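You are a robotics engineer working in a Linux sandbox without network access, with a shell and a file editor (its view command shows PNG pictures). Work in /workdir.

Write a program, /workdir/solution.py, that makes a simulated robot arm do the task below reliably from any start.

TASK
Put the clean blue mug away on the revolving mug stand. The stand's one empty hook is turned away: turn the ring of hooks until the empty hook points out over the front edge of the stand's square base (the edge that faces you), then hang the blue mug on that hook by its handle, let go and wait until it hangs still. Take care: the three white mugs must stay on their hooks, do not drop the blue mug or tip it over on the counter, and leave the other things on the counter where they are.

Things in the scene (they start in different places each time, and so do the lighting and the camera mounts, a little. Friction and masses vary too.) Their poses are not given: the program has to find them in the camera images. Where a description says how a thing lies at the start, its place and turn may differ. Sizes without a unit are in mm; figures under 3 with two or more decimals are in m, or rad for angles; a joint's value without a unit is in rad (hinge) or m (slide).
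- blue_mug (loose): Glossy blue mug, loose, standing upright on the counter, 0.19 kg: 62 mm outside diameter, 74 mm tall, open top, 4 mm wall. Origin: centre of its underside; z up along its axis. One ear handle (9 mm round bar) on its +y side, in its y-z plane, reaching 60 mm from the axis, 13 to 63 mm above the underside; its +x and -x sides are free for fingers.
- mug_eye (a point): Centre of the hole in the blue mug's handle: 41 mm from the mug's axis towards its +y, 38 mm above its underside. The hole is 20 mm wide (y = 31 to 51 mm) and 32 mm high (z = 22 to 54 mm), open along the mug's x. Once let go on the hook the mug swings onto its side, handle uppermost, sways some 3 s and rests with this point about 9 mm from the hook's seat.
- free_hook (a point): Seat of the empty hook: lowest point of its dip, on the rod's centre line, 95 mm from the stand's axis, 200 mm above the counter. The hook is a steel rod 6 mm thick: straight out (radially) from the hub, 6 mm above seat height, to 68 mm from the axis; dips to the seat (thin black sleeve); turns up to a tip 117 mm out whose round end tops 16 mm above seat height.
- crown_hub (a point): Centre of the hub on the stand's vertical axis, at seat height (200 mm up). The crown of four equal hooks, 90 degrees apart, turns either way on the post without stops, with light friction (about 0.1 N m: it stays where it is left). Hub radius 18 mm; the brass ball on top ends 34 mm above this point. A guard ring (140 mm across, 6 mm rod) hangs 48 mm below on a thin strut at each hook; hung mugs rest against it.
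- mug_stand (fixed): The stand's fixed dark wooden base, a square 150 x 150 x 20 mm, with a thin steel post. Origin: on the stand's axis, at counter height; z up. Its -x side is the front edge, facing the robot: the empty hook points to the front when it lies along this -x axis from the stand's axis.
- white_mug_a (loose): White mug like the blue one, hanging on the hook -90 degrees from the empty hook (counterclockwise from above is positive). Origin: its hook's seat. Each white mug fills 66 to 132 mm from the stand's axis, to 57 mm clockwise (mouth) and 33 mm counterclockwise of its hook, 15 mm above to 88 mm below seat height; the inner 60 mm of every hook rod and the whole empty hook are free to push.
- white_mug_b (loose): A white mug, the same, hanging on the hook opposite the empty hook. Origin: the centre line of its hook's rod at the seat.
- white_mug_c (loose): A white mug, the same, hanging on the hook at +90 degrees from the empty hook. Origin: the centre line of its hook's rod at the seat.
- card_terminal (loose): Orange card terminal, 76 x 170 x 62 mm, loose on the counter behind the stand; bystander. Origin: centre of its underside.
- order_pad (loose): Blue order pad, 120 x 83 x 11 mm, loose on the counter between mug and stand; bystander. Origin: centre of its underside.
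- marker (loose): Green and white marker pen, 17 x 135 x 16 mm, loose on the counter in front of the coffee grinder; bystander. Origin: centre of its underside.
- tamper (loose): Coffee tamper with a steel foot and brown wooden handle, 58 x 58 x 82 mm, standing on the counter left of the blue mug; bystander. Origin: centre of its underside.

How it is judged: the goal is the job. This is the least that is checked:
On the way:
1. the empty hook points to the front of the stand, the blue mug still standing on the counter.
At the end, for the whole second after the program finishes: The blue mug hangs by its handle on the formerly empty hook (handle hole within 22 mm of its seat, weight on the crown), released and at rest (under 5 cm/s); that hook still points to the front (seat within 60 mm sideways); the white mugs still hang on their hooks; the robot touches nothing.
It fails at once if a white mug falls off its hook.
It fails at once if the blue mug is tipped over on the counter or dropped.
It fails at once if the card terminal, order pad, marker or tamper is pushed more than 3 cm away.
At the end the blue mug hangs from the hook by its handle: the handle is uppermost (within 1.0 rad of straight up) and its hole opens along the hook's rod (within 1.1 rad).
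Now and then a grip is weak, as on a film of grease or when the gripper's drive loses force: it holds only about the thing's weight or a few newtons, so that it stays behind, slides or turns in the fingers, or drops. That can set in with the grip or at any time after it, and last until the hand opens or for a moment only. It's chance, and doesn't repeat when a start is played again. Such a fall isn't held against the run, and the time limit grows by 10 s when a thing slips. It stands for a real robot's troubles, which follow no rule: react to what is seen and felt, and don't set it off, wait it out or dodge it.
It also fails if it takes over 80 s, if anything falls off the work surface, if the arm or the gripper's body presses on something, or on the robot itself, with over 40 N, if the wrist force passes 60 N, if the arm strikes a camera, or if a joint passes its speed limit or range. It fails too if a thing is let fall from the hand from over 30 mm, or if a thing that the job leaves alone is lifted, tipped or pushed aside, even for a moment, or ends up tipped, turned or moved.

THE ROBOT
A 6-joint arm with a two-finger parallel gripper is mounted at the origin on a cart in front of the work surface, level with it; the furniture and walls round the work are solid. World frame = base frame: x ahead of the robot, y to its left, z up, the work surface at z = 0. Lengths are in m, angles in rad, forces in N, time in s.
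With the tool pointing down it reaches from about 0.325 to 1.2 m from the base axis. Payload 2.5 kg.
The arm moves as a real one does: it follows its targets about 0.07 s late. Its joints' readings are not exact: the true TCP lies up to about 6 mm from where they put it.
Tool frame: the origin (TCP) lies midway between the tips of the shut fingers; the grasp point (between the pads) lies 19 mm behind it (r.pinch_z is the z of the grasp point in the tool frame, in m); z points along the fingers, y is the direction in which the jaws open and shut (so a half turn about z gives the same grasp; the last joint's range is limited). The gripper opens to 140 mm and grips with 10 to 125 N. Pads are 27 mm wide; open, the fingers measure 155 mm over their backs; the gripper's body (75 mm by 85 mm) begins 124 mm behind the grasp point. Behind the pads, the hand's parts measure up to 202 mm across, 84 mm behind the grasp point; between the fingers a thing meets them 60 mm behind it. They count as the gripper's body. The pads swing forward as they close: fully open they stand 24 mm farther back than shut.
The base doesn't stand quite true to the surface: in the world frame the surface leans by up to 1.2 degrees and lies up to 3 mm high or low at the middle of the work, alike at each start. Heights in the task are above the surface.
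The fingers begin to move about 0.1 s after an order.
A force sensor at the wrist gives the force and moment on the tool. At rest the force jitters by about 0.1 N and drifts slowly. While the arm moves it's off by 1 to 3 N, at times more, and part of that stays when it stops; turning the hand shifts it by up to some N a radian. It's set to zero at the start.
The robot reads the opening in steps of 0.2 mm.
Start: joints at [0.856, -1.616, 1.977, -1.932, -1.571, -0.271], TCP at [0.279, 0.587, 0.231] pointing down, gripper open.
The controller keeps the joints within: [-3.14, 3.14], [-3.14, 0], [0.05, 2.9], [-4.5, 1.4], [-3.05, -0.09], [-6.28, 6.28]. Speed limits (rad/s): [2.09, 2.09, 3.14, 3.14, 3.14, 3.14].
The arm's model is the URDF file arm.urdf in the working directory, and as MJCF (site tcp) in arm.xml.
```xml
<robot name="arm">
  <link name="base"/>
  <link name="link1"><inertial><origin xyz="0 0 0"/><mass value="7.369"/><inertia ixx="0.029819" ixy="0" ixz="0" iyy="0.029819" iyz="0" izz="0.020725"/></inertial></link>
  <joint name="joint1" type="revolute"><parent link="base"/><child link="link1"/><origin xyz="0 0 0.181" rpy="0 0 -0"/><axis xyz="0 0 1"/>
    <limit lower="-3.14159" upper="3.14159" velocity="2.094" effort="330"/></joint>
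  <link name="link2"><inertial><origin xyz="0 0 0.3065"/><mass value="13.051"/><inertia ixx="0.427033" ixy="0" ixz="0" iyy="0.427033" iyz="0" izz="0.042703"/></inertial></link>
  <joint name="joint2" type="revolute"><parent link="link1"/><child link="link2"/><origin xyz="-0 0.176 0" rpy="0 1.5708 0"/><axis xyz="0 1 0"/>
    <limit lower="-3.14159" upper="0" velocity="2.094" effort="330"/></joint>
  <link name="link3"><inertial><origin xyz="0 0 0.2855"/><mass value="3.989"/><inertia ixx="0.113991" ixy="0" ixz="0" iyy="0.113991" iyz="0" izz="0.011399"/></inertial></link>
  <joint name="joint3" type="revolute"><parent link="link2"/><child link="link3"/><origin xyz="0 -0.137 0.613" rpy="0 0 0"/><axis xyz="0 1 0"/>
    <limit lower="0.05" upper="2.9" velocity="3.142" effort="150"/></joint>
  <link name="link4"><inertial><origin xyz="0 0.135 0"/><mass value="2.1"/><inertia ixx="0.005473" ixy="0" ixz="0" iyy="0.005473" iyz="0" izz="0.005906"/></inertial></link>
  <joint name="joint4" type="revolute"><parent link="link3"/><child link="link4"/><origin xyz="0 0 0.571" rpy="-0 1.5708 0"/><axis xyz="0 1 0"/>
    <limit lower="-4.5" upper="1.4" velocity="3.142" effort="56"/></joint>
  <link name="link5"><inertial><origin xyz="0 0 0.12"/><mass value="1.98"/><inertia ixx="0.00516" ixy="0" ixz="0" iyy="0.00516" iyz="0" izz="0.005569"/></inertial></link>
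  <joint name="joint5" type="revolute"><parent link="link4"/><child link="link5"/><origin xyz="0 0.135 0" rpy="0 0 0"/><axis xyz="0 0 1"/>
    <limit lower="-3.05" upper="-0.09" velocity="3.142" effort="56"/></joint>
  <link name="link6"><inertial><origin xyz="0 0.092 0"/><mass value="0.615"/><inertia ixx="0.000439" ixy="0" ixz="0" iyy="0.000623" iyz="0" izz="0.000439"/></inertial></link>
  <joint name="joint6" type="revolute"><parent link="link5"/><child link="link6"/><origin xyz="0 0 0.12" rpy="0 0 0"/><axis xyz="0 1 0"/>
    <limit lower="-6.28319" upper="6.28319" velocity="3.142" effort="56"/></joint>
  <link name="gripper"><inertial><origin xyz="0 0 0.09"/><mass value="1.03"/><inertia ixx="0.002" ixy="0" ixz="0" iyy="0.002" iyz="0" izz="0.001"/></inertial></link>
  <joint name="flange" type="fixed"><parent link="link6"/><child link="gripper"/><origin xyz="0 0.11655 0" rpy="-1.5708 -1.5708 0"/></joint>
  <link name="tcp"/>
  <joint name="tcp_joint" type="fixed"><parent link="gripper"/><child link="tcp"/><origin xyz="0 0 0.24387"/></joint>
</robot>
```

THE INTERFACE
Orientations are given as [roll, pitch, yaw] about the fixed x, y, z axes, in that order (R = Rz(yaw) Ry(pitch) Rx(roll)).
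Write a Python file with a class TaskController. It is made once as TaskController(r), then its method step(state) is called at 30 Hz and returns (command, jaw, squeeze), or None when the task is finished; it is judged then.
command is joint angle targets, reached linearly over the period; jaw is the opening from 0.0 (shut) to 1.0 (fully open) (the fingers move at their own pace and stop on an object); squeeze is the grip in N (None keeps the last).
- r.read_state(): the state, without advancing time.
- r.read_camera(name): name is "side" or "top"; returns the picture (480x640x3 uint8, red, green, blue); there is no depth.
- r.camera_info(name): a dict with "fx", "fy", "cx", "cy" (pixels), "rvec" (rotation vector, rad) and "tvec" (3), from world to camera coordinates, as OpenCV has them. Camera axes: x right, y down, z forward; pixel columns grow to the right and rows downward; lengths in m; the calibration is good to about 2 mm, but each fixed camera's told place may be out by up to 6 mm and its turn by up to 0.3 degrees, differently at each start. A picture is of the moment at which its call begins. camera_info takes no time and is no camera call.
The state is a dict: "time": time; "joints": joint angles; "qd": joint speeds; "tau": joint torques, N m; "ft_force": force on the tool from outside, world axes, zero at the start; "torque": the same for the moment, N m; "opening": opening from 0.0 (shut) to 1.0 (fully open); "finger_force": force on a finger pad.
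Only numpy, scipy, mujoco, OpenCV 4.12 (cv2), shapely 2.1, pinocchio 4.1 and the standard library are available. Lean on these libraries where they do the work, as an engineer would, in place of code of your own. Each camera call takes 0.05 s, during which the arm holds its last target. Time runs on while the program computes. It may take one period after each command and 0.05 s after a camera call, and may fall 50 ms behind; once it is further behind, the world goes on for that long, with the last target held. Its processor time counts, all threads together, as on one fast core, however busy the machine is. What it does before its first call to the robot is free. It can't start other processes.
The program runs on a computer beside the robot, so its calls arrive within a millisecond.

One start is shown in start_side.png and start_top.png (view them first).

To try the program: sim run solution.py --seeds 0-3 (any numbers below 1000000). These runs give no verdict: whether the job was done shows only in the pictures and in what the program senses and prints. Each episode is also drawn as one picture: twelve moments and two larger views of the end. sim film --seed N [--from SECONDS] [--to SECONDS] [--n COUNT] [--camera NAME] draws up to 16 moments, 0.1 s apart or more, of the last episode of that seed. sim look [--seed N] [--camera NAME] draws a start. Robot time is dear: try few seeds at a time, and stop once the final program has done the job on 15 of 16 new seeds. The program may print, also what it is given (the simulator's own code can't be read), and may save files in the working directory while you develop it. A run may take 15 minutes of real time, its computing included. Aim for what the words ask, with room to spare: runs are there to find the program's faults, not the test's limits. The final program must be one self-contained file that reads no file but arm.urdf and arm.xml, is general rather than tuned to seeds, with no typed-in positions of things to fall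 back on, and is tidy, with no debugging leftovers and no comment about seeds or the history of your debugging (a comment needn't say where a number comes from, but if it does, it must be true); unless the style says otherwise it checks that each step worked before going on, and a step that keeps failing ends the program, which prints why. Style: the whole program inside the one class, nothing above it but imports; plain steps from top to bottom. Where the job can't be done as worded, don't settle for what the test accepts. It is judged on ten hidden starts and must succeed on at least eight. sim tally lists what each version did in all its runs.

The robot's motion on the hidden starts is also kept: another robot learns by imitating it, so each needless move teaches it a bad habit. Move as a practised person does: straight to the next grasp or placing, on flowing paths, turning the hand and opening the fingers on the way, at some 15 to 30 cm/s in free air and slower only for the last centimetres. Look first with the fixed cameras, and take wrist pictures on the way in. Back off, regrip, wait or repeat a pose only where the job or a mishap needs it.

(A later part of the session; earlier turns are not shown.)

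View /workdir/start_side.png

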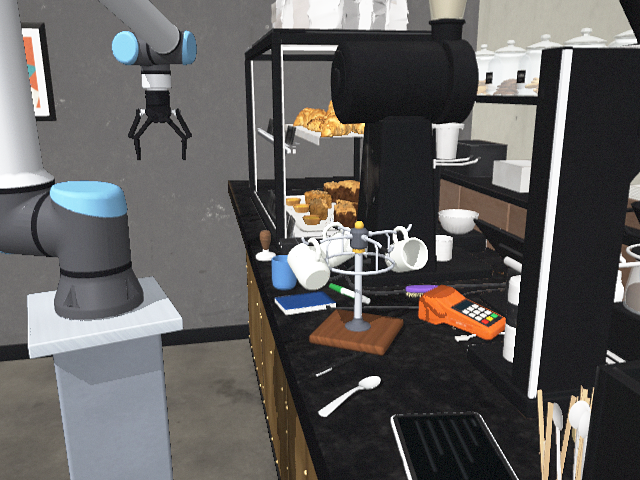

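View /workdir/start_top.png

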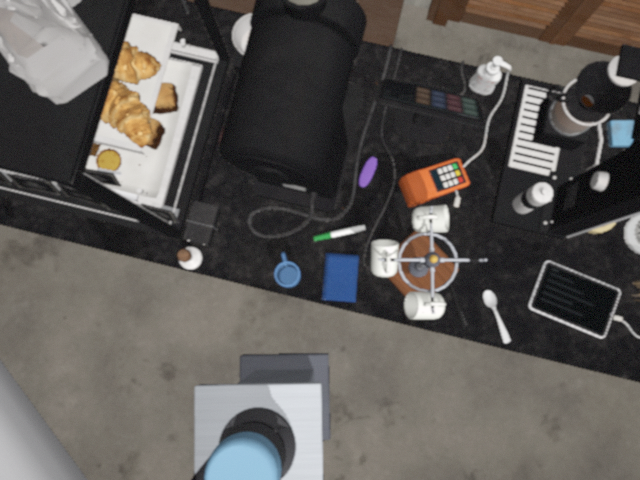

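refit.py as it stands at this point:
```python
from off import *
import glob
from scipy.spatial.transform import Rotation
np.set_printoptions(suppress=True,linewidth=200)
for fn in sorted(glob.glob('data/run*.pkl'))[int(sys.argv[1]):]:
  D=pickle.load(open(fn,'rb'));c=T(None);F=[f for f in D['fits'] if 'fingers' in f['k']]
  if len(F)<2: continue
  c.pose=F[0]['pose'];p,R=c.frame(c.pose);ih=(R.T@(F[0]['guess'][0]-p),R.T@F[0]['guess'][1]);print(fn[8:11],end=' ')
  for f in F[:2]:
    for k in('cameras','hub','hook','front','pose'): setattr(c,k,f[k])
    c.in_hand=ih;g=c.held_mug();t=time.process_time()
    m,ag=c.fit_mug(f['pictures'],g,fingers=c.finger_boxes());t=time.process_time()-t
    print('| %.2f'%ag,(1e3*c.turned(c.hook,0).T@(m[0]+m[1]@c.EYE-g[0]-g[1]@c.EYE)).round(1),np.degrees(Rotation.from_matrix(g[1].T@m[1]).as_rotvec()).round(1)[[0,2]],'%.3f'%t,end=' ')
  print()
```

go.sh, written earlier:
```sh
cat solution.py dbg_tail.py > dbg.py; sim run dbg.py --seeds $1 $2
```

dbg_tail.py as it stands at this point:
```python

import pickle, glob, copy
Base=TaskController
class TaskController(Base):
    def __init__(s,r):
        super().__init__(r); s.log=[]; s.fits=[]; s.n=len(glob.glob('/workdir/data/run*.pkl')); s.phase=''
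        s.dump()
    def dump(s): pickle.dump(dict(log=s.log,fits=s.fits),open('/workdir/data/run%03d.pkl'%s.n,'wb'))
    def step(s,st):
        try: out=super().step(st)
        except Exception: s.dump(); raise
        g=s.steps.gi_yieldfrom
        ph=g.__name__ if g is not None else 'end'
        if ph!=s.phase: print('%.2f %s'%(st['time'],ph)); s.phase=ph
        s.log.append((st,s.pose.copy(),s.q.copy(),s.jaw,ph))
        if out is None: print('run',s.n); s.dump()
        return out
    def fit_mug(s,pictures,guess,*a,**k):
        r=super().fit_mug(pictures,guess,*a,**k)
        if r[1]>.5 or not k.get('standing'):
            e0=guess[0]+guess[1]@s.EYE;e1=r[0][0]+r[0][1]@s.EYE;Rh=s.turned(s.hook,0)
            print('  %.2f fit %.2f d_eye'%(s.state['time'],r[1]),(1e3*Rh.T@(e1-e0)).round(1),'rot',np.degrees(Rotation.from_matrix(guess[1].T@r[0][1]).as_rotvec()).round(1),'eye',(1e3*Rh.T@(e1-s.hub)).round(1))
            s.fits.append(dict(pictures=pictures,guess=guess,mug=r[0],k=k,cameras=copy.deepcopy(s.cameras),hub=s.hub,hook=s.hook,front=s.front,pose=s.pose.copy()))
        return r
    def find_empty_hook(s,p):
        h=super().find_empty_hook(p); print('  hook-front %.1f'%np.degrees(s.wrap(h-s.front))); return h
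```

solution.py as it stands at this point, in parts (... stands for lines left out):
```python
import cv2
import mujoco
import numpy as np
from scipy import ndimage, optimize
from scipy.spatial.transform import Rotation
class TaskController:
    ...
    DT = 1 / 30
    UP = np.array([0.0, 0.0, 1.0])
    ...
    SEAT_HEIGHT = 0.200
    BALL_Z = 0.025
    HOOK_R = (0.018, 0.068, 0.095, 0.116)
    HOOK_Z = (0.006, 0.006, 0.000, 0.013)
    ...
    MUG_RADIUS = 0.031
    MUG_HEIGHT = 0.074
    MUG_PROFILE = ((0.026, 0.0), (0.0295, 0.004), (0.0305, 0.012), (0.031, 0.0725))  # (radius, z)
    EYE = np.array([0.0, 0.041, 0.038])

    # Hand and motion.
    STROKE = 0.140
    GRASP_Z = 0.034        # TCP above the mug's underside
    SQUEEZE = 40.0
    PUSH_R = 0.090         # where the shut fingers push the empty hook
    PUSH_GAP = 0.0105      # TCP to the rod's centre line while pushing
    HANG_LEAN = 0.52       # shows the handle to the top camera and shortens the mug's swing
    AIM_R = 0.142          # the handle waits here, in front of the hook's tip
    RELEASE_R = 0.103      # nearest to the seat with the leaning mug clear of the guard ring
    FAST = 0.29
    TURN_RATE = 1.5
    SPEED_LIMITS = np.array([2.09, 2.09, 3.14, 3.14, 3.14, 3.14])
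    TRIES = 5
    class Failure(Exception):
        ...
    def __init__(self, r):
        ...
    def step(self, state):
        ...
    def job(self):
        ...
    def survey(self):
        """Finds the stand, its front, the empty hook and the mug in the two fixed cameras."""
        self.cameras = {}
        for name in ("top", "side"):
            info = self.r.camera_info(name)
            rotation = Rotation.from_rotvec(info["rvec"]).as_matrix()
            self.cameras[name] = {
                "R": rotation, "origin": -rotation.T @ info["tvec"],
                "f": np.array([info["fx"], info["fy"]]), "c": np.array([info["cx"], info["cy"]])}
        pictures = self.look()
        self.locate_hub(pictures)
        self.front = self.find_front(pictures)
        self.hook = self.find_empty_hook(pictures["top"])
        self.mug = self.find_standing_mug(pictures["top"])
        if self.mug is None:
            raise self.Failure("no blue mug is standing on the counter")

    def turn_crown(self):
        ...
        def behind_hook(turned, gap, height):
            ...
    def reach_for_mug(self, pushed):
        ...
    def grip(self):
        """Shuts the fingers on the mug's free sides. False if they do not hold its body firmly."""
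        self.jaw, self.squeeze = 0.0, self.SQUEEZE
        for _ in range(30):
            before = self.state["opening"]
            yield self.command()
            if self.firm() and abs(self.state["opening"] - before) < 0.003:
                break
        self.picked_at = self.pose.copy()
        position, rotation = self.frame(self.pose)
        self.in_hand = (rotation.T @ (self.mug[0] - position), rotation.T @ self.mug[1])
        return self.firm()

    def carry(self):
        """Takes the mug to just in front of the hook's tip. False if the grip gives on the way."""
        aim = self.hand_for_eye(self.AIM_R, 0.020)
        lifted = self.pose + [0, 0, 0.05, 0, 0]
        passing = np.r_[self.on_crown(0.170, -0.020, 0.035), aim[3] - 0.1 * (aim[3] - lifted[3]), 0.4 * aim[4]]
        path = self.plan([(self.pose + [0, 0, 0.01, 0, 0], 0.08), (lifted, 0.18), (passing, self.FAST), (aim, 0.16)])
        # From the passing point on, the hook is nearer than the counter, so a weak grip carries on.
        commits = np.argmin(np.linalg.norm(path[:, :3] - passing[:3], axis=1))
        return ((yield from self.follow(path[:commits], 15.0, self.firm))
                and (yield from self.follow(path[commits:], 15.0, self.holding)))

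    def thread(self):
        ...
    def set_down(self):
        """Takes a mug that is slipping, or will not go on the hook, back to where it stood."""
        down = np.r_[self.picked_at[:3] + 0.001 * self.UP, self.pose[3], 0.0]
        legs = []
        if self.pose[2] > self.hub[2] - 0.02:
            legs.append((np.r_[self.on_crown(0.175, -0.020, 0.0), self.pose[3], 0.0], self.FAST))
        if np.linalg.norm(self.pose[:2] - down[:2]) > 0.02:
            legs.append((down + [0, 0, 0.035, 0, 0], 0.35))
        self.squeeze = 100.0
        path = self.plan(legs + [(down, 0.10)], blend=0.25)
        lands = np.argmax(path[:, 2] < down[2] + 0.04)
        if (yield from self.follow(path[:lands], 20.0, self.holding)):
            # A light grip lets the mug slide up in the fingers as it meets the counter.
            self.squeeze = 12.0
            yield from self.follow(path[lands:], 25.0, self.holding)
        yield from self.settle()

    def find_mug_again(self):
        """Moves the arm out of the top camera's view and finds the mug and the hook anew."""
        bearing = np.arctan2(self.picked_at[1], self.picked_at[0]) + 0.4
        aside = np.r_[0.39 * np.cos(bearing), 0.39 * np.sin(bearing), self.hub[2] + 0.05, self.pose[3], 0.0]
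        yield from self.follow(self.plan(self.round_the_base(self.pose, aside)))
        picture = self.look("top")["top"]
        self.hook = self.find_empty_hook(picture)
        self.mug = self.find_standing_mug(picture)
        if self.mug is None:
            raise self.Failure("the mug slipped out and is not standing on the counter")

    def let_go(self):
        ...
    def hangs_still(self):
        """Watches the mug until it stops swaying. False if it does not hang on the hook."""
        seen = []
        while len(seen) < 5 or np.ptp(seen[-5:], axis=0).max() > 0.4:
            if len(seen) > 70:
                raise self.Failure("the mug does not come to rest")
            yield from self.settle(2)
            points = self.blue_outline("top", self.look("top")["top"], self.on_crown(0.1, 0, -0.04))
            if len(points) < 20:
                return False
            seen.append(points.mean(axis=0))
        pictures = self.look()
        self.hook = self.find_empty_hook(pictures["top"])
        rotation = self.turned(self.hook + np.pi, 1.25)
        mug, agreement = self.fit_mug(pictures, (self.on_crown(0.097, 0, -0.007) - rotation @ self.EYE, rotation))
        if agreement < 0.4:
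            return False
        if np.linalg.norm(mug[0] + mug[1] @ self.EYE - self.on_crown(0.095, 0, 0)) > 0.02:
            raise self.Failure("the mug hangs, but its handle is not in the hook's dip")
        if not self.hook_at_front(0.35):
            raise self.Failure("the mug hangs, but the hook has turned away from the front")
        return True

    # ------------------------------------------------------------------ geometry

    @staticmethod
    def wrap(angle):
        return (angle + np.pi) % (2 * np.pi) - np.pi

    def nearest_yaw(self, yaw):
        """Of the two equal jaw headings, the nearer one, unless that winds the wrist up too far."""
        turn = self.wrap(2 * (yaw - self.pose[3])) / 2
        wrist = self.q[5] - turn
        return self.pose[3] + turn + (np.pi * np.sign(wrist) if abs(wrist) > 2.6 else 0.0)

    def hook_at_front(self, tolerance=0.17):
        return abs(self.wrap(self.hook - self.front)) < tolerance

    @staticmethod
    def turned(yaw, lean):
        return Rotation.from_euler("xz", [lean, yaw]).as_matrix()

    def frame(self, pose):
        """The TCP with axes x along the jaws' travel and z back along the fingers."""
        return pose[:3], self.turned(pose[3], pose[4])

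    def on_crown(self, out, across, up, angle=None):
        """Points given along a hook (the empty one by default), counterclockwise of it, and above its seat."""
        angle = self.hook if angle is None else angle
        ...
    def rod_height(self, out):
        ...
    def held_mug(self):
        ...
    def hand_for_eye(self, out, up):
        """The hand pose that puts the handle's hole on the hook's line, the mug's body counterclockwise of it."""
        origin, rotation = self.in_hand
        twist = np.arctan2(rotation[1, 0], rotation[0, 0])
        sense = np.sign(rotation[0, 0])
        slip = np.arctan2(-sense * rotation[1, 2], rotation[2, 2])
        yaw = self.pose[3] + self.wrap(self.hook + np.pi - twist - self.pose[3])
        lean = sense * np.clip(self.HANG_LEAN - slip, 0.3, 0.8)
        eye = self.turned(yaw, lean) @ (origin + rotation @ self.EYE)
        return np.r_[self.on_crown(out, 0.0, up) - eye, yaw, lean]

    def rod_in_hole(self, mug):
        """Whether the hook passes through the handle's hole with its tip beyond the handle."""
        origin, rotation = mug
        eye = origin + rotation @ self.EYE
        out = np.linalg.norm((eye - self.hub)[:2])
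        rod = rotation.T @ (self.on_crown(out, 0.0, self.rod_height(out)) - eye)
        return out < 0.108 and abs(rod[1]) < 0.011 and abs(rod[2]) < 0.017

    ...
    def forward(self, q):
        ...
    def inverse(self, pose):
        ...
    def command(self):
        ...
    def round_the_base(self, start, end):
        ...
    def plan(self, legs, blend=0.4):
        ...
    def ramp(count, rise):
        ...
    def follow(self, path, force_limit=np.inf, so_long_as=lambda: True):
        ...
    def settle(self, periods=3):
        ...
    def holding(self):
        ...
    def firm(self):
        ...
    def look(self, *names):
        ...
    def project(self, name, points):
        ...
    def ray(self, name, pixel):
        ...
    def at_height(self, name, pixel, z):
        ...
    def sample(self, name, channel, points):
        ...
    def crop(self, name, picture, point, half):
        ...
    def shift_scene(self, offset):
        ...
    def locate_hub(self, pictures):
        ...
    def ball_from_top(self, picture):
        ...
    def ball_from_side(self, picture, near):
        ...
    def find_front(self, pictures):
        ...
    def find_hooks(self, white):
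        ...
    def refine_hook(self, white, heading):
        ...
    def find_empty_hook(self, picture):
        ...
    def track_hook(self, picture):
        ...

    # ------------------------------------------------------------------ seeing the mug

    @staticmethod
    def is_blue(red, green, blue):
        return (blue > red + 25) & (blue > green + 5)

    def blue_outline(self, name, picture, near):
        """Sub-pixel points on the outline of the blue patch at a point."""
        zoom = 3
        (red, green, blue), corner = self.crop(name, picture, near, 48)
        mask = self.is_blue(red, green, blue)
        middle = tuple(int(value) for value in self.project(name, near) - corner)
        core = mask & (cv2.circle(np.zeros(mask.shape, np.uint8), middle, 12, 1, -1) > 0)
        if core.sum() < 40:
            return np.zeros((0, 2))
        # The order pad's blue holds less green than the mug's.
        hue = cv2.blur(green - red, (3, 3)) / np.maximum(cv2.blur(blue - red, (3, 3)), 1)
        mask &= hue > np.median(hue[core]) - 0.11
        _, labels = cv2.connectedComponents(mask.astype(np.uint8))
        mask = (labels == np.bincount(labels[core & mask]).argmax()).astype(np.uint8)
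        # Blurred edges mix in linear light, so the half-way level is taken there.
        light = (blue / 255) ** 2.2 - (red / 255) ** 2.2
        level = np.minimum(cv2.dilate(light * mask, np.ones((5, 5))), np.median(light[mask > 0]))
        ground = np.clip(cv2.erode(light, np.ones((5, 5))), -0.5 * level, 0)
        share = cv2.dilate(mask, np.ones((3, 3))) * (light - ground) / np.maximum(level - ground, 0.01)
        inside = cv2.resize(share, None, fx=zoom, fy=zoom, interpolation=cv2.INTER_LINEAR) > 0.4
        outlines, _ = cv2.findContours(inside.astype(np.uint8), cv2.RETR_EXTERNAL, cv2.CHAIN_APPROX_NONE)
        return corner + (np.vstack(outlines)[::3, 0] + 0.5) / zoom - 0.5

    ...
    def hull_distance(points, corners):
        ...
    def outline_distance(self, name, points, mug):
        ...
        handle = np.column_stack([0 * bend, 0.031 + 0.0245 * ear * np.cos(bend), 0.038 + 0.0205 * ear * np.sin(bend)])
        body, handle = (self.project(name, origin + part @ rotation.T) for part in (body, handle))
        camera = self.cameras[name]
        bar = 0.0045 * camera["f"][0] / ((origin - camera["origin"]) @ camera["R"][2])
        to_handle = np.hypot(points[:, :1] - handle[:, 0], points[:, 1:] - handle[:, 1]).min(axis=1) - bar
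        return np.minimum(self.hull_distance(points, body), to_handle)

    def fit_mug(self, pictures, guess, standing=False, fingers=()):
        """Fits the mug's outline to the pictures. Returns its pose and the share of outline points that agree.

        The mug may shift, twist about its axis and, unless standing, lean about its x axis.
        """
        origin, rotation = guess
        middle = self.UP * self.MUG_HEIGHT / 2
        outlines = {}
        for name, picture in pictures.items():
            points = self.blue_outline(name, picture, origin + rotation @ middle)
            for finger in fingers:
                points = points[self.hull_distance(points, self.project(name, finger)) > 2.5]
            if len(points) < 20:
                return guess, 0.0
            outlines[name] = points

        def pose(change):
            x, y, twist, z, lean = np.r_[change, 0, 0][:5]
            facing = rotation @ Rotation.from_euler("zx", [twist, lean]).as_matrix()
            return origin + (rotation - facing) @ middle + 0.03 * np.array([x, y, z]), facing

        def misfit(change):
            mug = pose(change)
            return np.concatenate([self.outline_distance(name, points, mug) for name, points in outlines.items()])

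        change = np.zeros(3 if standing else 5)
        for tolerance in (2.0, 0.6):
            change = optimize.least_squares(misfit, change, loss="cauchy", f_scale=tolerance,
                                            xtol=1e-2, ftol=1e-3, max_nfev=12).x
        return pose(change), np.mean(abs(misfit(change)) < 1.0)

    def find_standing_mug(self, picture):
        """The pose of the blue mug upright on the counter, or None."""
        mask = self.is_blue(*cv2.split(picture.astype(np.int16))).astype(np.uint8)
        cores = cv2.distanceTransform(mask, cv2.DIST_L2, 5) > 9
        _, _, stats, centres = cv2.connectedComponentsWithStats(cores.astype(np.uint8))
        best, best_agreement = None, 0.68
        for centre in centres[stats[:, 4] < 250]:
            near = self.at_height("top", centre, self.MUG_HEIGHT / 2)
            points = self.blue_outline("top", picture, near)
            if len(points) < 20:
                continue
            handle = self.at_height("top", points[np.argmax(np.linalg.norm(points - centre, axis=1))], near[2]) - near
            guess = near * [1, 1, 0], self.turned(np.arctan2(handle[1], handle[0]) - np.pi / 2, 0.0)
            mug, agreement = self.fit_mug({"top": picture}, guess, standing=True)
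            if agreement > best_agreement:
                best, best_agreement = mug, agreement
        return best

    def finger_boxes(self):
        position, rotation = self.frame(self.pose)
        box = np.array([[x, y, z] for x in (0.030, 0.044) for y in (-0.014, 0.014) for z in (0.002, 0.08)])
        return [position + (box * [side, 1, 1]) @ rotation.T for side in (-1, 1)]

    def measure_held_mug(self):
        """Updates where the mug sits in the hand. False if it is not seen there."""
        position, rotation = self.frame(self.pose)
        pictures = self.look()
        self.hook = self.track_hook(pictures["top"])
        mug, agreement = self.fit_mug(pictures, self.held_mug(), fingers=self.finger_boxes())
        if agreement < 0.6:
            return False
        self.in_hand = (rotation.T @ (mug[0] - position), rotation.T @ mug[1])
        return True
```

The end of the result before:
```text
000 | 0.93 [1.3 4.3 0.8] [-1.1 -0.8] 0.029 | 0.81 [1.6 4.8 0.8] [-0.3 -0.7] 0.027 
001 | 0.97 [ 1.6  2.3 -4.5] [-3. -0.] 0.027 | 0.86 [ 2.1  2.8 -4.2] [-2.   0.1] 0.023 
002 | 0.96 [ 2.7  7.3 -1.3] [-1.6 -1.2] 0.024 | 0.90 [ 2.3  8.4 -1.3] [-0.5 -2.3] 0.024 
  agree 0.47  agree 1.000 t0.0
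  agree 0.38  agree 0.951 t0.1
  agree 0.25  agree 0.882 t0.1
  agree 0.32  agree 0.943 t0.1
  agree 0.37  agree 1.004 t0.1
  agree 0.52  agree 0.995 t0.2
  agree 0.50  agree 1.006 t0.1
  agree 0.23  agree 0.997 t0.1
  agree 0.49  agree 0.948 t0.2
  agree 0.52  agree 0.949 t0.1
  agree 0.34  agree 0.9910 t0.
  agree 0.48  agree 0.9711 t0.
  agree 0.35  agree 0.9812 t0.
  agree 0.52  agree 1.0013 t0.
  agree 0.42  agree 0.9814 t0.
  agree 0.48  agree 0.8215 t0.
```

```bash
cd /workdir; for s in 2 3 4 5 6 7; do bash go.sh $s-$s | grep -v -e '^1 run' -e printed: ; done
```

```text
seed 2: ran (18.53 s)
  peaks (forces smoothed over 0.04 s; joint_speed as a share of its limit): {'wrist_N': 9.39, 'joint_speed': 0.68}
      hook-front 60.9
      0.00 fit 0.88 d_eye [ 0.5 -1.5  0. ] rot [0.  0.  2.1] eye [ -61.1 -291.2 -163.8]
    0.00 turn_crown
    6.27 reach_for_mug
      hook-front -3.1
    8.95 grip
    9.28 carry
    11.62 thread
      11.72 fit 0.86 d_eye [ 2.9 -1.4  7. ] rot [-0.8  0.   0.8] eye [144.9  -1.4  27. ]
      12.98 fit 0.77 d_eye [0.8 0.5 0.5] rot [ 1.8 -0.   0.5] eye [103.8   0.6  -0.5]
    12.98 let_go
    14.22 hangs_still
      hook-front -1.8
      17.08 fit 0.76 d_eye [ 0.3 -2.4 -1.7] rot [ 0.9  0.  -3.9] eye [97.3 -2.4 -8.7]
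    The blue mug hangs on the front hook after 17.1 s.
    17.08 end
    run 5
seed 2 drawn, picture: /workdir/pics/film_22_2.png
seed 3: ran (19.37 s)
  peaks (forces smoothed over 0.04 s; joint_speed as a share of its limit): {'wrist_N': 10.92, 'joint_speed': 0.74}
      hook-front 71.6
      0.00 fit 0.94 d_eye [2.2 0.3 0. ] rot [ 0.   0.  -0.9] eye [-211.8 -393.3 -161.3]
    0.00 turn_crown
    6.53 reach_for_mug
      hook-front 1.9
    9.68 grip
    10.02 carry
    12.98 thread
      13.08 fit 0.92 d_eye [-1.1  3.6  3.7] rot [ 0.5 -0.   2.5] eye [140.9   3.6  23.7]
      14.28 fit 0.84 d_eye [-1.   0.6  1.2] rot [ 1.5  0.  -1.4] eye [1.02e+02 4.00e-01 1.00e-01]
    14.28 let_go
    15.52 hangs_still
      hook-front 3.6
      17.92 fit 0.81 d_eye [-1.5 -2.  -0.3] rot [ 1.6  0.1 -6.4] eye [95.5 -2.  -7.3]
    The blue mug hangs on the front hook after 17.9 s.
    17.92 end
    run 6
seed 3 drawn, picture: /workdir/pics/film_23_3.png
seed 4: ran (18.2 s)
  peaks (forces smoothed over 0.04 s; joint_speed as a share of its limit): {'wrist_N': 10.69, 'joint_speed': 0.39}
      hook-front 72.7
      0.00 fit 1.00 d_eye [-0.5  1.7  0. ] rot [ 0.   0.  -1.9] eye [-120.7 -357.1 -160.6]
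    0.00 turn_crown
    6.40 reach_for_mug
      hook-front 1.0
    9.08 grip
    9.42 carry
    11.48 thread
      11.58 fit 0.88 d_eye [ 3.7  6.  -0.4] rot [-2.2 -0.  -1.6] eye [145.7   5.9  19.6]
      12.88 fit 0.75 d_eye [0.7 0.9 0.9] rot [ 2.4 -0.   0.3] eye [ 1.037e+02  8.000e-01 -1.000e-01]
    12.88 let_go
    14.12 hangs_still
      hook-front 2.7
      16.75 fit 0.77 d_eye [ 0.2 -1.9 -0.2] rot [ 1.5  0.1 -4.2] eye [97.2 -1.9 -7.2]
    The blue mug hangs on the front hook after 16.8 s.
    16.75 end
    run 7
seed 4 drawn, picture: /workdir/pics/film_24_4.png
seed 5: ran (18.17 s)
  peaks (forces smoothed over 0.04 s; joint_speed as a share of its limit): {'wrist_N': 10.05, 'joint_speed': 0.39}
      hook-front 61.2
      0.00 fit 0.52 d_eye [-12.9 -45.1   0. ] rot [ 0.   0.  99.3] eye [-199.9  608.2 -164.1]
      0.00 fit 0.99 d_eye [2.2 1.  0. ] rot [0.  0.  0.9] eye [ -78.4 -357.3 -164.1]
    0.00 turn_crown
    6.13 reach_for_mug
      hook-front -0.1
    8.82 grip
    9.15 carry
    11.22 thread
      11.32 fit 0.98 d_eye [2.2 4.2 1.1] rot [-4.1 -0.1 -2.7] eye [144.2   4.2  21.1]
      12.62 fit 0.87 d_eye [ 0.  -0.4  0.2] rot [-0.5 -0.  -0.3] eye [103.   -0.4  -0.9]
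    12.62 let_go
    13.85 hangs_still
      hook-front 1.4
      16.72 fit 0.75 d_eye [ 0.1 -1.2 -0.5] rot [ 2.2  0.1 -5.4] eye [97.1 -1.2 -7.5]
    The blue mug hangs on the front hook after 16.7 s.
    16.72 end
    run 8
seed 5 drawn, picture: /workdir/pics/film_25_5.png
seed 6: ran (18.87 s)
  peaks (forces smoothed over 0.04 s; joint_speed as a share of its limit): {'wrist_N': 10.43, 'joint_speed': 0.39}
      hook-front 85.6
      0.00 fit 1.00 d_eye [ 1.8 -0.   0. ] rot [0.  0.  0.8] eye [-254.8 -301.  -164.2]
    0.00 turn_crown
    6.73 reach_for_mug
      hook-front 0.0
    9.48 grip
    9.82 carry
    11.98 thread
      12.08 fit 0.94 d_eye [-0.4  5.   4.8] rot [ 0.6 -0.   0.1] eye [141.6   5.   24.8]
      13.32 fit 0.82 d_eye [0.1 0.7 1.2] rot [ 2.3 -0.   0.1] eye [1.031e+02 6.000e-01 1.000e-01]
    13.32 let_go
    14.55 hangs_still
      hook-front 1.1
      17.42 fit 0.59 d_eye [-1.6 -0.6 -0.1] rot [ 2.5  0.2 -7.2] eye [95.4 -0.6 -7.1]
    The blue mug hangs on the front hook after 17.4 s.
    17.42 end
    run 9
seed 6 drawn, picture: /workdir/pics/film_26_6.png
seed 7: ran (19.72 s)
  peaks (forces smoothed over 0.04 s; joint_speed as a share of its limit): {'wrist_N': 9.37, 'joint_speed': 0.53}
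      hook-front 124.9
      0.00 fit 0.99 d_eye [ 1.7 -0.8  0. ] rot [0.  0.  0.2] eye [-401.2  -34.8 -163.1]
    0.00 turn_crown
    7.27 reach_for_mug
      hook-front -0.8
    10.08 grip
    10.42 carry
    12.65 thread
      12.75 fit 1.00 d_eye [3.7 4.7 1.9] rot [-1.7 -0.  -0.5] eye [145.7   4.7  21.9]
      14.05 fit 0.79 d_eye [-0.5 -0.4 -1.4] rot [-2.5 -0.  -1. ] eye [102.5  -0.5  -2.4]
    14.05 let_go
    15.28 hangs_still
      hook-front 0.6
      18.27 fit 0.84 d_eye [-0.9 -1.7 -1. ] rot [ 2.3  0.1 -6.8] eye [96.1 -1.7 -8. ]
    The blue mug hangs on the front hook after 18.3 s.
    18.27 end
    run 10
seed 7 drawn, picture: /workdir/pics/film_27_7.png
```

```bash
cd /workdir; cat > ed.py <<'E'
s=open('solution.py').read()
def between(a,b,new):
    global s
    i=s.index(a);j=s.index(b,i) if b else len(s);s=s[:i]+new+s[j:]
def rep(a,b):
    global s
    assert a in s,a
    s=s.replace(a,b)
def done(): open('solution.py','w').write(s)
E
python3 - <<'E'
from ed import *
rep("PUSH_GAP = 0.0105 ","PUSH_GAP = 0.0125 ")
between("        for _ in range(30):\n            before","        self.picked_at",'''        opened = self.state["opening"]
        for _ in range(30):
            before = self.state["opening"]
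            yield self.command()
            if before < opened - 0.05 and abs(self.state["opening"] - before) < 0.004:
                break
''')
rep("0.4 * aim[4]","0.3 * aim[4]")
between("        self.squeeze = 100.0","    def find_mug_again",'''        for pose in self.plan(legs + [(down, 0.10)], blend=0.25):
            if self.firm():
                self.squeeze = 12.0  # light enough for the mug to slide up in the fingers as it lands
            if not (yield from self.follow([pose], so_long_as=self.holding)):
                return
        yield from self.settle()

''')
rep('''        picture = self.look("top")["top"]
        self.hook = self.find_empty_hook(picture)
        self.mug = self.find_standing_mug(picture)
        if self.mug is None:
            raise self.Failure("the mug slipped out and is not standing on the counter")
''','''        pictures = self.look()
        self.hook = self.find_empty_hook(pictures["top"])
        self.mug = self.find_standing_mug(pictures)
        if np.linalg.norm((self.mug[0] - self.hub)[:2]) < 0.165:
            raise self.Failure("the mug has landed under the crown, where the hand cannot reach it")
''')
rep('''self.find_standing_mug(pictures["top"])
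        if self.mug is None:
            raise self.Failure("no blue mug is standing on the counter")
''','''self.find_standing_mug(pictures)
''')
between("        sense = np.sign(rotation[0, 0])","        eye = self.turned",'''        yaw = self.pose[3] + self.wrap(self.hook + np.pi - twist - self.pose[3])
        lean = np.sign(rotation[0, 0]) * self.HANG_LEAN
''')
rep('''        mask &= hue > np.median(hue[core]) - 0.11
        _, labels = cv2.connectedComponents(mask.astype(np.uint8))
        mask = (labels == np.bincount(labels[core & mask]).argmax()).astype(np.uint8)
''','''        pad = mask & (hue < np.median(hue[core]) - 0.11)
        _, labels = cv2.connectedComponents((mask & ~pad).astype(np.uint8))
        mask = (labels == np.bincount(labels[core & ~pad]).argmax()).astype(np.uint8)
''')
rep("light = (blue / 255) ** 2.2 - (red / 255) ** 2.2","light = ((blue / 255) ** 2.2 - (red / 255) ** 2.2) * ~pad")
rep("hue = cv2.blur(green - red, (3, 3)) / np.maximum(cv2.blur(blue - red, (3, 3)), 1)","hue = self.hue(red, green, blue)")
rep("        # The order pad's blue holds less green than the mug's.\n","")
rep("    def blue_outline",'''    @staticmethod
    def hue(red, green, blue):
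        """How much green a blue holds: more in the mug than in the order pad."""
        return cv2.blur(green - red, (3, 3)) / np.maximum(cv2.blur(blue - red, (3, 3)), 1)

    def blue_outline''')
rep("guess, standing=False, fingers=()):",'guess, free=("x", "y", "z", "twist", "lean"), fingers=()):')
rep("The mug may shift, twist about its axis and, unless standing, lean about its x axis.","`free` names what may change: its place, its twist about its axis, its lean about its x axis.")
rep("x, y, twist, z, lean = np.r_[change, 0, 0][:5]",'x, y, z, twist, lean = (dict(zip(free, change)).get(key, 0.0) for key in ("x", "y", "z", "twist", "lean"))')
rep("np.zeros(3 if standing else 5)","np.zeros(len(free))")
between("    def find_standing_mug","    def finger_boxes",'''    def find_standing_mug(self, pictures):
        """The pose of the upright blue mug: place and turn from above, height from the side."""
        top = {"top": pictures["top"]}
        planes = cv2.split(top["top"].astype(np.float32))
        blue = self.is_blue(*planes)
        best, best_agreement = None, 0.68
        for mask in (blue & (self.hue(*planes) > 0.45), blue):
            cores = cv2.distanceTransform(mask.astype(np.uint8), cv2.DIST_L2, 5) > 9
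            _, _, stats, centres = cv2.connectedComponentsWithStats(cores.astype(np.uint8))
            for centre in centres[stats[:, 4] < 250]:
                near = self.at_height("top", centre, self.MUG_HEIGHT / 2)
                points = self.blue_outline("top", top["top"], near)
                if len(points) < 20:
                    continue
                farthest = points[np.argmax(np.linalg.norm(points - centre, axis=1))]
                handle = self.at_height("top", farthest, near[2]) - near
                guess = near * [1, 1, 0], self.turned(np.arctan2(handle[1], handle[0]) - np.pi / 2, 0.0)
                mug, agreement = self.fit_mug(top, guess, ("x", "y", "twist"))
                if agreement > best_agreement:
                    best, best_agreement = mug, agreement
            if best is not None:
                break
        else:
            raise self.Failure("no blue mug is standing upright on the counter")
        beside, agreement = self.fit_mug({"side": pictures["side"]}, best, ("x", "z"))
        if agreement > 0.7:
            middle = self.project("top", best[0] + self.UP * self.MUG_HEIGHT / 2)
            place = self.at_height("top", middle, beside[0][2] + self.MUG_HEIGHT / 2)
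            best = np.r_[place[:2], beside[0][2]], best[1]
        return best

''')
between("        mug, agreement = self.fit_mug(pictures, self.held_mug()",None,'''        origin, facing = self.held_mug()
        pads = position + 0.02 * rotation[:, 2]
        best, best_agreement = None, 0.55
        for slip in (0.0, -0.5, 0.5):
            swing = Rotation.from_rotvec(slip * facing[:, 0]).as_matrix()
            guess = pads + swing @ (origin - pads), swing @ facing
            mug, agreement = self.fit_mug(pictures, guess, fingers=self.finger_boxes())
            if agreement > best_agreement:
                best, best_agreement = mug, agreement
            if agreement > 0.7:
                break
        if best is None:
            return False
        self.in_hand = (rotation.T @ (best[0] - position), rotation.T @ best[1])
        return True
''')
rep("GRASP_Z = 0.034","GRASP_Z = 0.032")
done()
E
python3 - <<'E'
s=open('dbg_tail.py').read()
s=s.replace("if r[1]>.5 or not k.get('standing'):","if r[1]>.6 or not a:")
s=s.replace("        try: out=super().step(st)","""        inj=s.inj
        if s.phase=='carry' and s.t0 is None: s.t0=st['time']
        act=inj and s.t0 is not None and inj[1]<=st['time']-s.t0<inj[1]+inj[2]
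        if act and inj[0]=='weak': st=dict(st,finger_force=9.)
        try: out=super().step(st)""")
s=s.replace("        return out","""        if act and inj[0]=='drop': out=(out[0],0.5,out[2])
        if st['finger_force']<25 and ph in('carry','thread') and not getattr(s,'said',0): print('  %.2f WEAK %.1f'%(st['time'],st['finger_force'])); s.said=1
        return out""")
s=s.replace("        s.dump()\n    def dump","        s.dump(); s.t0=None; s.inj=eval(open('/workdir/inj.txt').read())\n    def dump")
open('dbg_tail.py','w').write(s)
E
OMP_NUM_THREADS=1 python3 off.py | cut -c1-150; python3 refit.py 0
echo "('weak',1.2,.3)" > inj.txt; bash go.sh 8-8;  echo "('drop',0.1,.4)" > inj.txt; bash go.sh 9-9;  echo "('drop',1.0,.25)" > inj.txt; bash go.sh 4-4; echo None > inj.txt
```

```text
  agree 0.47  agree 1.00  agree 1.000 t0.067 [ 0.4541 -0.4286  0.1982] front 130.7 hook 248.1 rel -6.0 [ 0.441 -0.06   0.003] [ 1.7 -0.6  2.1]
  agree 0.38  agree 0.95  agree 0.781 t0.061 [ 0.4404 -0.377   0.1975] front 144.9 hook 236.7 rel 5.5 [0.464 0.053 0.001] [-4.5  3.2  1.7]
  agree 0.25  agree 0.88  agree 0.992 t0.060 [ 0.4482 -0.4332  0.2018] front 130.5 hook 191.4 rel -5.5 [ 0.438 -0.097  0.006] [ 1.9 -1.5 -1.3]
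  agree 0.32  agree 0.94  agree 1.003 t0.058 [ 0.4197 -0.428   0.1993] front 137.4 hook 209.0 rel 3.0 [0.435 0.054 0.001] [ 1.3 -0.5  0.9]
  agree 0.37  agree 1.00  agree 1.004 t0.058 [ 0.4551 -0.4063  0.1986] front 128.7 hook 201.4 rel -9.5 [ 0.444 -0.07   0.004] [-2.7  2.   0.8]
  agree 0.52  agree 0.99  agree 1.005 t0.062 [ 0.4507 -0.3874  0.2021] front 132.8 hook 194.0 rel -6.5 [ 0.45  -0.062  0.007] [-0.  -0.5 -2. ]
  agree 0.50  agree 1.00  agree 0.856 t0.066 [ 0.4411 -0.418   0.2022] front 134.5 hook 220.2 rel -2.0 [ 0.441 -0.065  0.006] [ 0.6 -1.  -2. ]
  agree 0.23  agree 0.99  agree 0.697 t0.064 [ 0.4434 -0.3813  0.2011] front 135.3 hook 260.2 rel -4.0 [ 0.454 -0.014 -0.   ] [ 3.  -1.9 -0.5]
  agree 0.49  agree 0.94  agree 0.588 t0.063 [ 0.4318 -0.3818  0.1991] front 141.5 hook 230.6 rel 3.0 [ 0.463 -0.031  0.   ] [-1.4  1.   0.6]
  agree 0.52  agree 0.94  agree 1.009 t0.061 [ 0.4794 -0.4323  0.1988] front 143.0 hook 277.8 rel 5.0 [ 0.459 -0.024  0.005] [ 4.2 -2.1  2.2]
  agree 0.34  agree 0.99  agree 0.9910 t0.059 [ 0.4579 -0.4215  0.2015] front 133.9 hook 260.2 rel -3.5 [0.491 0.048 0.007] [ 0.8 -0.8 -1.2]
  agree 0.48  agree 0.97  agree 0.9711 t0.058 [ 0.4433 -0.4341  0.2027] front 129.1 hook 196.9 rel -6.5 [0.446 0.022 0.007] [-2.6  0.8 -3.2]
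  agree 0.35  agree 0.98  agree 0.9012 t0.062 [ 0.4245 -0.3755  0.1998] front 130.5 hook 198.0 rel -8.0 [ 0.44  -0.033  0.003] [ 2.3 -1.1  0.5]
  agree 0.52  agree 1.00  agree 0.8213 t0.058 [ 0.4431 -0.4322  0.2002] front 133.7 hook 229.8 rel -2.0 [ 0.431 -0.097  0.003] [ 1.2 -0.7  0.1]
  agree 0.42  agree 0.98  agree 1.0014 t0.064 [ 0.4529 -0.4107  0.1983] front 144.3 hook 262.0 rel 6.5 [0.475 0.068 0.002] [0.1 0.4 1.7]
  agree 0.48  agree 0.82  agree 0.9715 t0.058 [ 0.4473 -0.3862  0.1987] front 128.2 hook 215.6 rel -11.0 [0.452 0.052 0.002] [0.4 0.1 1.3]
000 | 0.93 [1.3 4.3 0.8] [-1.1 -0.8] 0.028 | 0.80 [2.1 5.  0.9] [-0.1  0. ] 0.019 
001 | 0.97 [ 1.6  2.3 -4.5] [-3. -0.] 0.024 | 0.86 [ 2.7  3.  -4. ] [-1.7  0.9] 0.025 
002 | 0.96 [ 2.7  7.3 -1.3] [-1.6 -1.2] 0.027 | 0.89 [ 2.5  8.6 -1.2] [-0.1 -2.2] 0.023 
005 | 0.86 [ 2.9 -1.4  7. ] [-0.8  0.8] 0.024 | 0.74 [ 4.  -0.9  7.5] [0.7 1.7] 0.025 
006 | 0.92 [-1.1  3.6  3.7] [0.5 2.5] 0.020 | 0.83 [-1.7  4.1  4.8] [1.8 1.3] 0.025 
007 | 0.88 [ 3.7  6.  -0.4] [-2.2 -1.6] 0.024 | 0.74 [4.8 7.  0.1] [-0.1 -0.7] 0.028 
008 | 0.98 [2.2 4.2 1.1] [-4.1 -2.7] 0.021 | 0.78 [2.2 3.8 0.3] [-6.2 -2.8] 0.030 
009 | 0.94 [-0.3  5.   4.7] [0.4 0.2] 0.021 | 0.69 [0.3 4.3 2. ] [-4.2 -1. ] 0.030 
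010 | 1.00 [3.7 4.7 1.9] [-1.7 -0.5] 0.019 | 0.76 [ 3.6  4.4 -0.1] [-4.9 -1.3] 0.030 
seed 8: stopped at 19.64 s: the force at the wrist passed 60 N (19.64 s)
  peaks (forces smoothed over 0.04 s; joint_speed as a share of its limit): {'wrist_N': 73.81, 'joint_speed': 0.45}
  printed:
      hook-front 89.1
      0.00 fit 0.94 d_eye [ 1.6 -0.6  0. ] rot [0.  0.  0.1] eye [-323.1 -173.2 -161.1]
    0.00 turn_crown
    6.70 reach_for_mug
      hook-front 2.0
    9.52 grip
    9.85 carry
    11.12 set_down
    13.02 let_go
    14.15 hangs_still
    The mug is not on the hook at 14.2 s; looking for it.
    14.22 find_mug_again
      hook-front 2.0
      15.40 fit 0.99 d_eye [0.8 1.5 0. ] rot [0.  0.  0.1] eye [ 173.8 -340.5 -161.1]
      15.40 fit 0.99 d_eye [0.3 0.2 0.9] rot [0. 0. 0.] eye [ 174.1 -340.3 -160.2]
    15.40 reach_for_mug
    17.33 grip
    17.67 carry
    19.60 set_down
seed 8 drawn, picture: /workdir/pics/film_28_8.png
1 run
seed 9: stopped at 18.17 s: the force at the wrist passed 60 N (18.17 s)
  peaks (forces smoothed over 0.04 s; joint_speed as a share of its limit): {'wrist_N': 60.7, 'joint_speed': 0.37}
  printed:
      hook-front 134.8
      0.00 fit 0.94 d_eye [1.2 0.5 0. ] rot [ 0.   0.  -1.1] eye [-445.9   21.  -160.8]
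      0.00 fit 1.00 d_eye [-0.8 -5.8  4.9] rot [0. 0. 0.] eye [-446.7   15.2 -155.9]
    0.00 turn_crown
    7.60 reach_for_mug
      hook-front -2.8
    10.55 grip
    10.88 carry
    11.12 set_down
    11.52 let_go
    12.65 hangs_still
    The mug is not on the hook at 12.7 s; looking for it.
    12.72 find_mug_again
      hook-front -2.8
      13.87 fit 0.96 d_eye [-0.9  0.8  0. ] rot [ 0.  0. -1.] eye [ 313.7 -316.2 -160.8]
      13.87 fit 1.00 d_eye [4.6 3.9 5.2] rot [0. 0. 0.] eye [ 318.3 -312.3 -155.6]
    13.87 reach_for_mug
    15.77 grip
    16.10 carry
    18.13 set_down
seed 9 drawn, picture: /workdir/pics/film_29_9.png
1 run
seed 4: ran (16.46 s, 0.12 s of it while the program computed)
  peaks (forces smoothed over 0.04 s; joint_speed as a share of its limit): {'wrist_N': 8.46, 'joint_speed': 0.39}
  printed:
      hook-front 72.7
      0.00 fit 1.00 d_eye [-0.5  1.7  0. ] rot [ 0.   0.  -1.9] eye [-120.7 -357.1 -160.6]
      0.00 fit 1.00 d_eye [ 3.8 -1.5  4. ] rot [0. 0. 0.] eye [-116.9 -358.5 -156.6]
    0.00 turn_crown
    6.43 reach_for_mug
      hook-front 2.2
    9.12 grip
    9.45 carry
    10.62 set_down
    10.95 let_go
    12.22 hangs_still
      hook-front 2.2
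      13.22 fit 0.21 d_eye [-16.9  17.7 -49.4] rot [-11.4  -7.3 -65.4] eye [ 80.1  17.7 -56.4]
    The mug is not on the hook at 13.2 s; looking for it.
    13.22 find_mug_again
      hook-front 2.2
      14.93 fit 0.66 d_eye [-0.9  1.5  0. ] rot [0.  0.  4.1] eye [ 202.4 -199.8 -160.6]
      14.93 fit 0.66 d_eye [-0.9  1.5  0. ] rot [0.  0.  4.1] eye [ 202.4 -199.8 -160.6]
    Stopped at 14.9 s: no blue mug is standing upright on the counter
    14.93 end
    run 13
seed 4 drawn, picture: /workdir/pics/film_30_4.png
1 run
```

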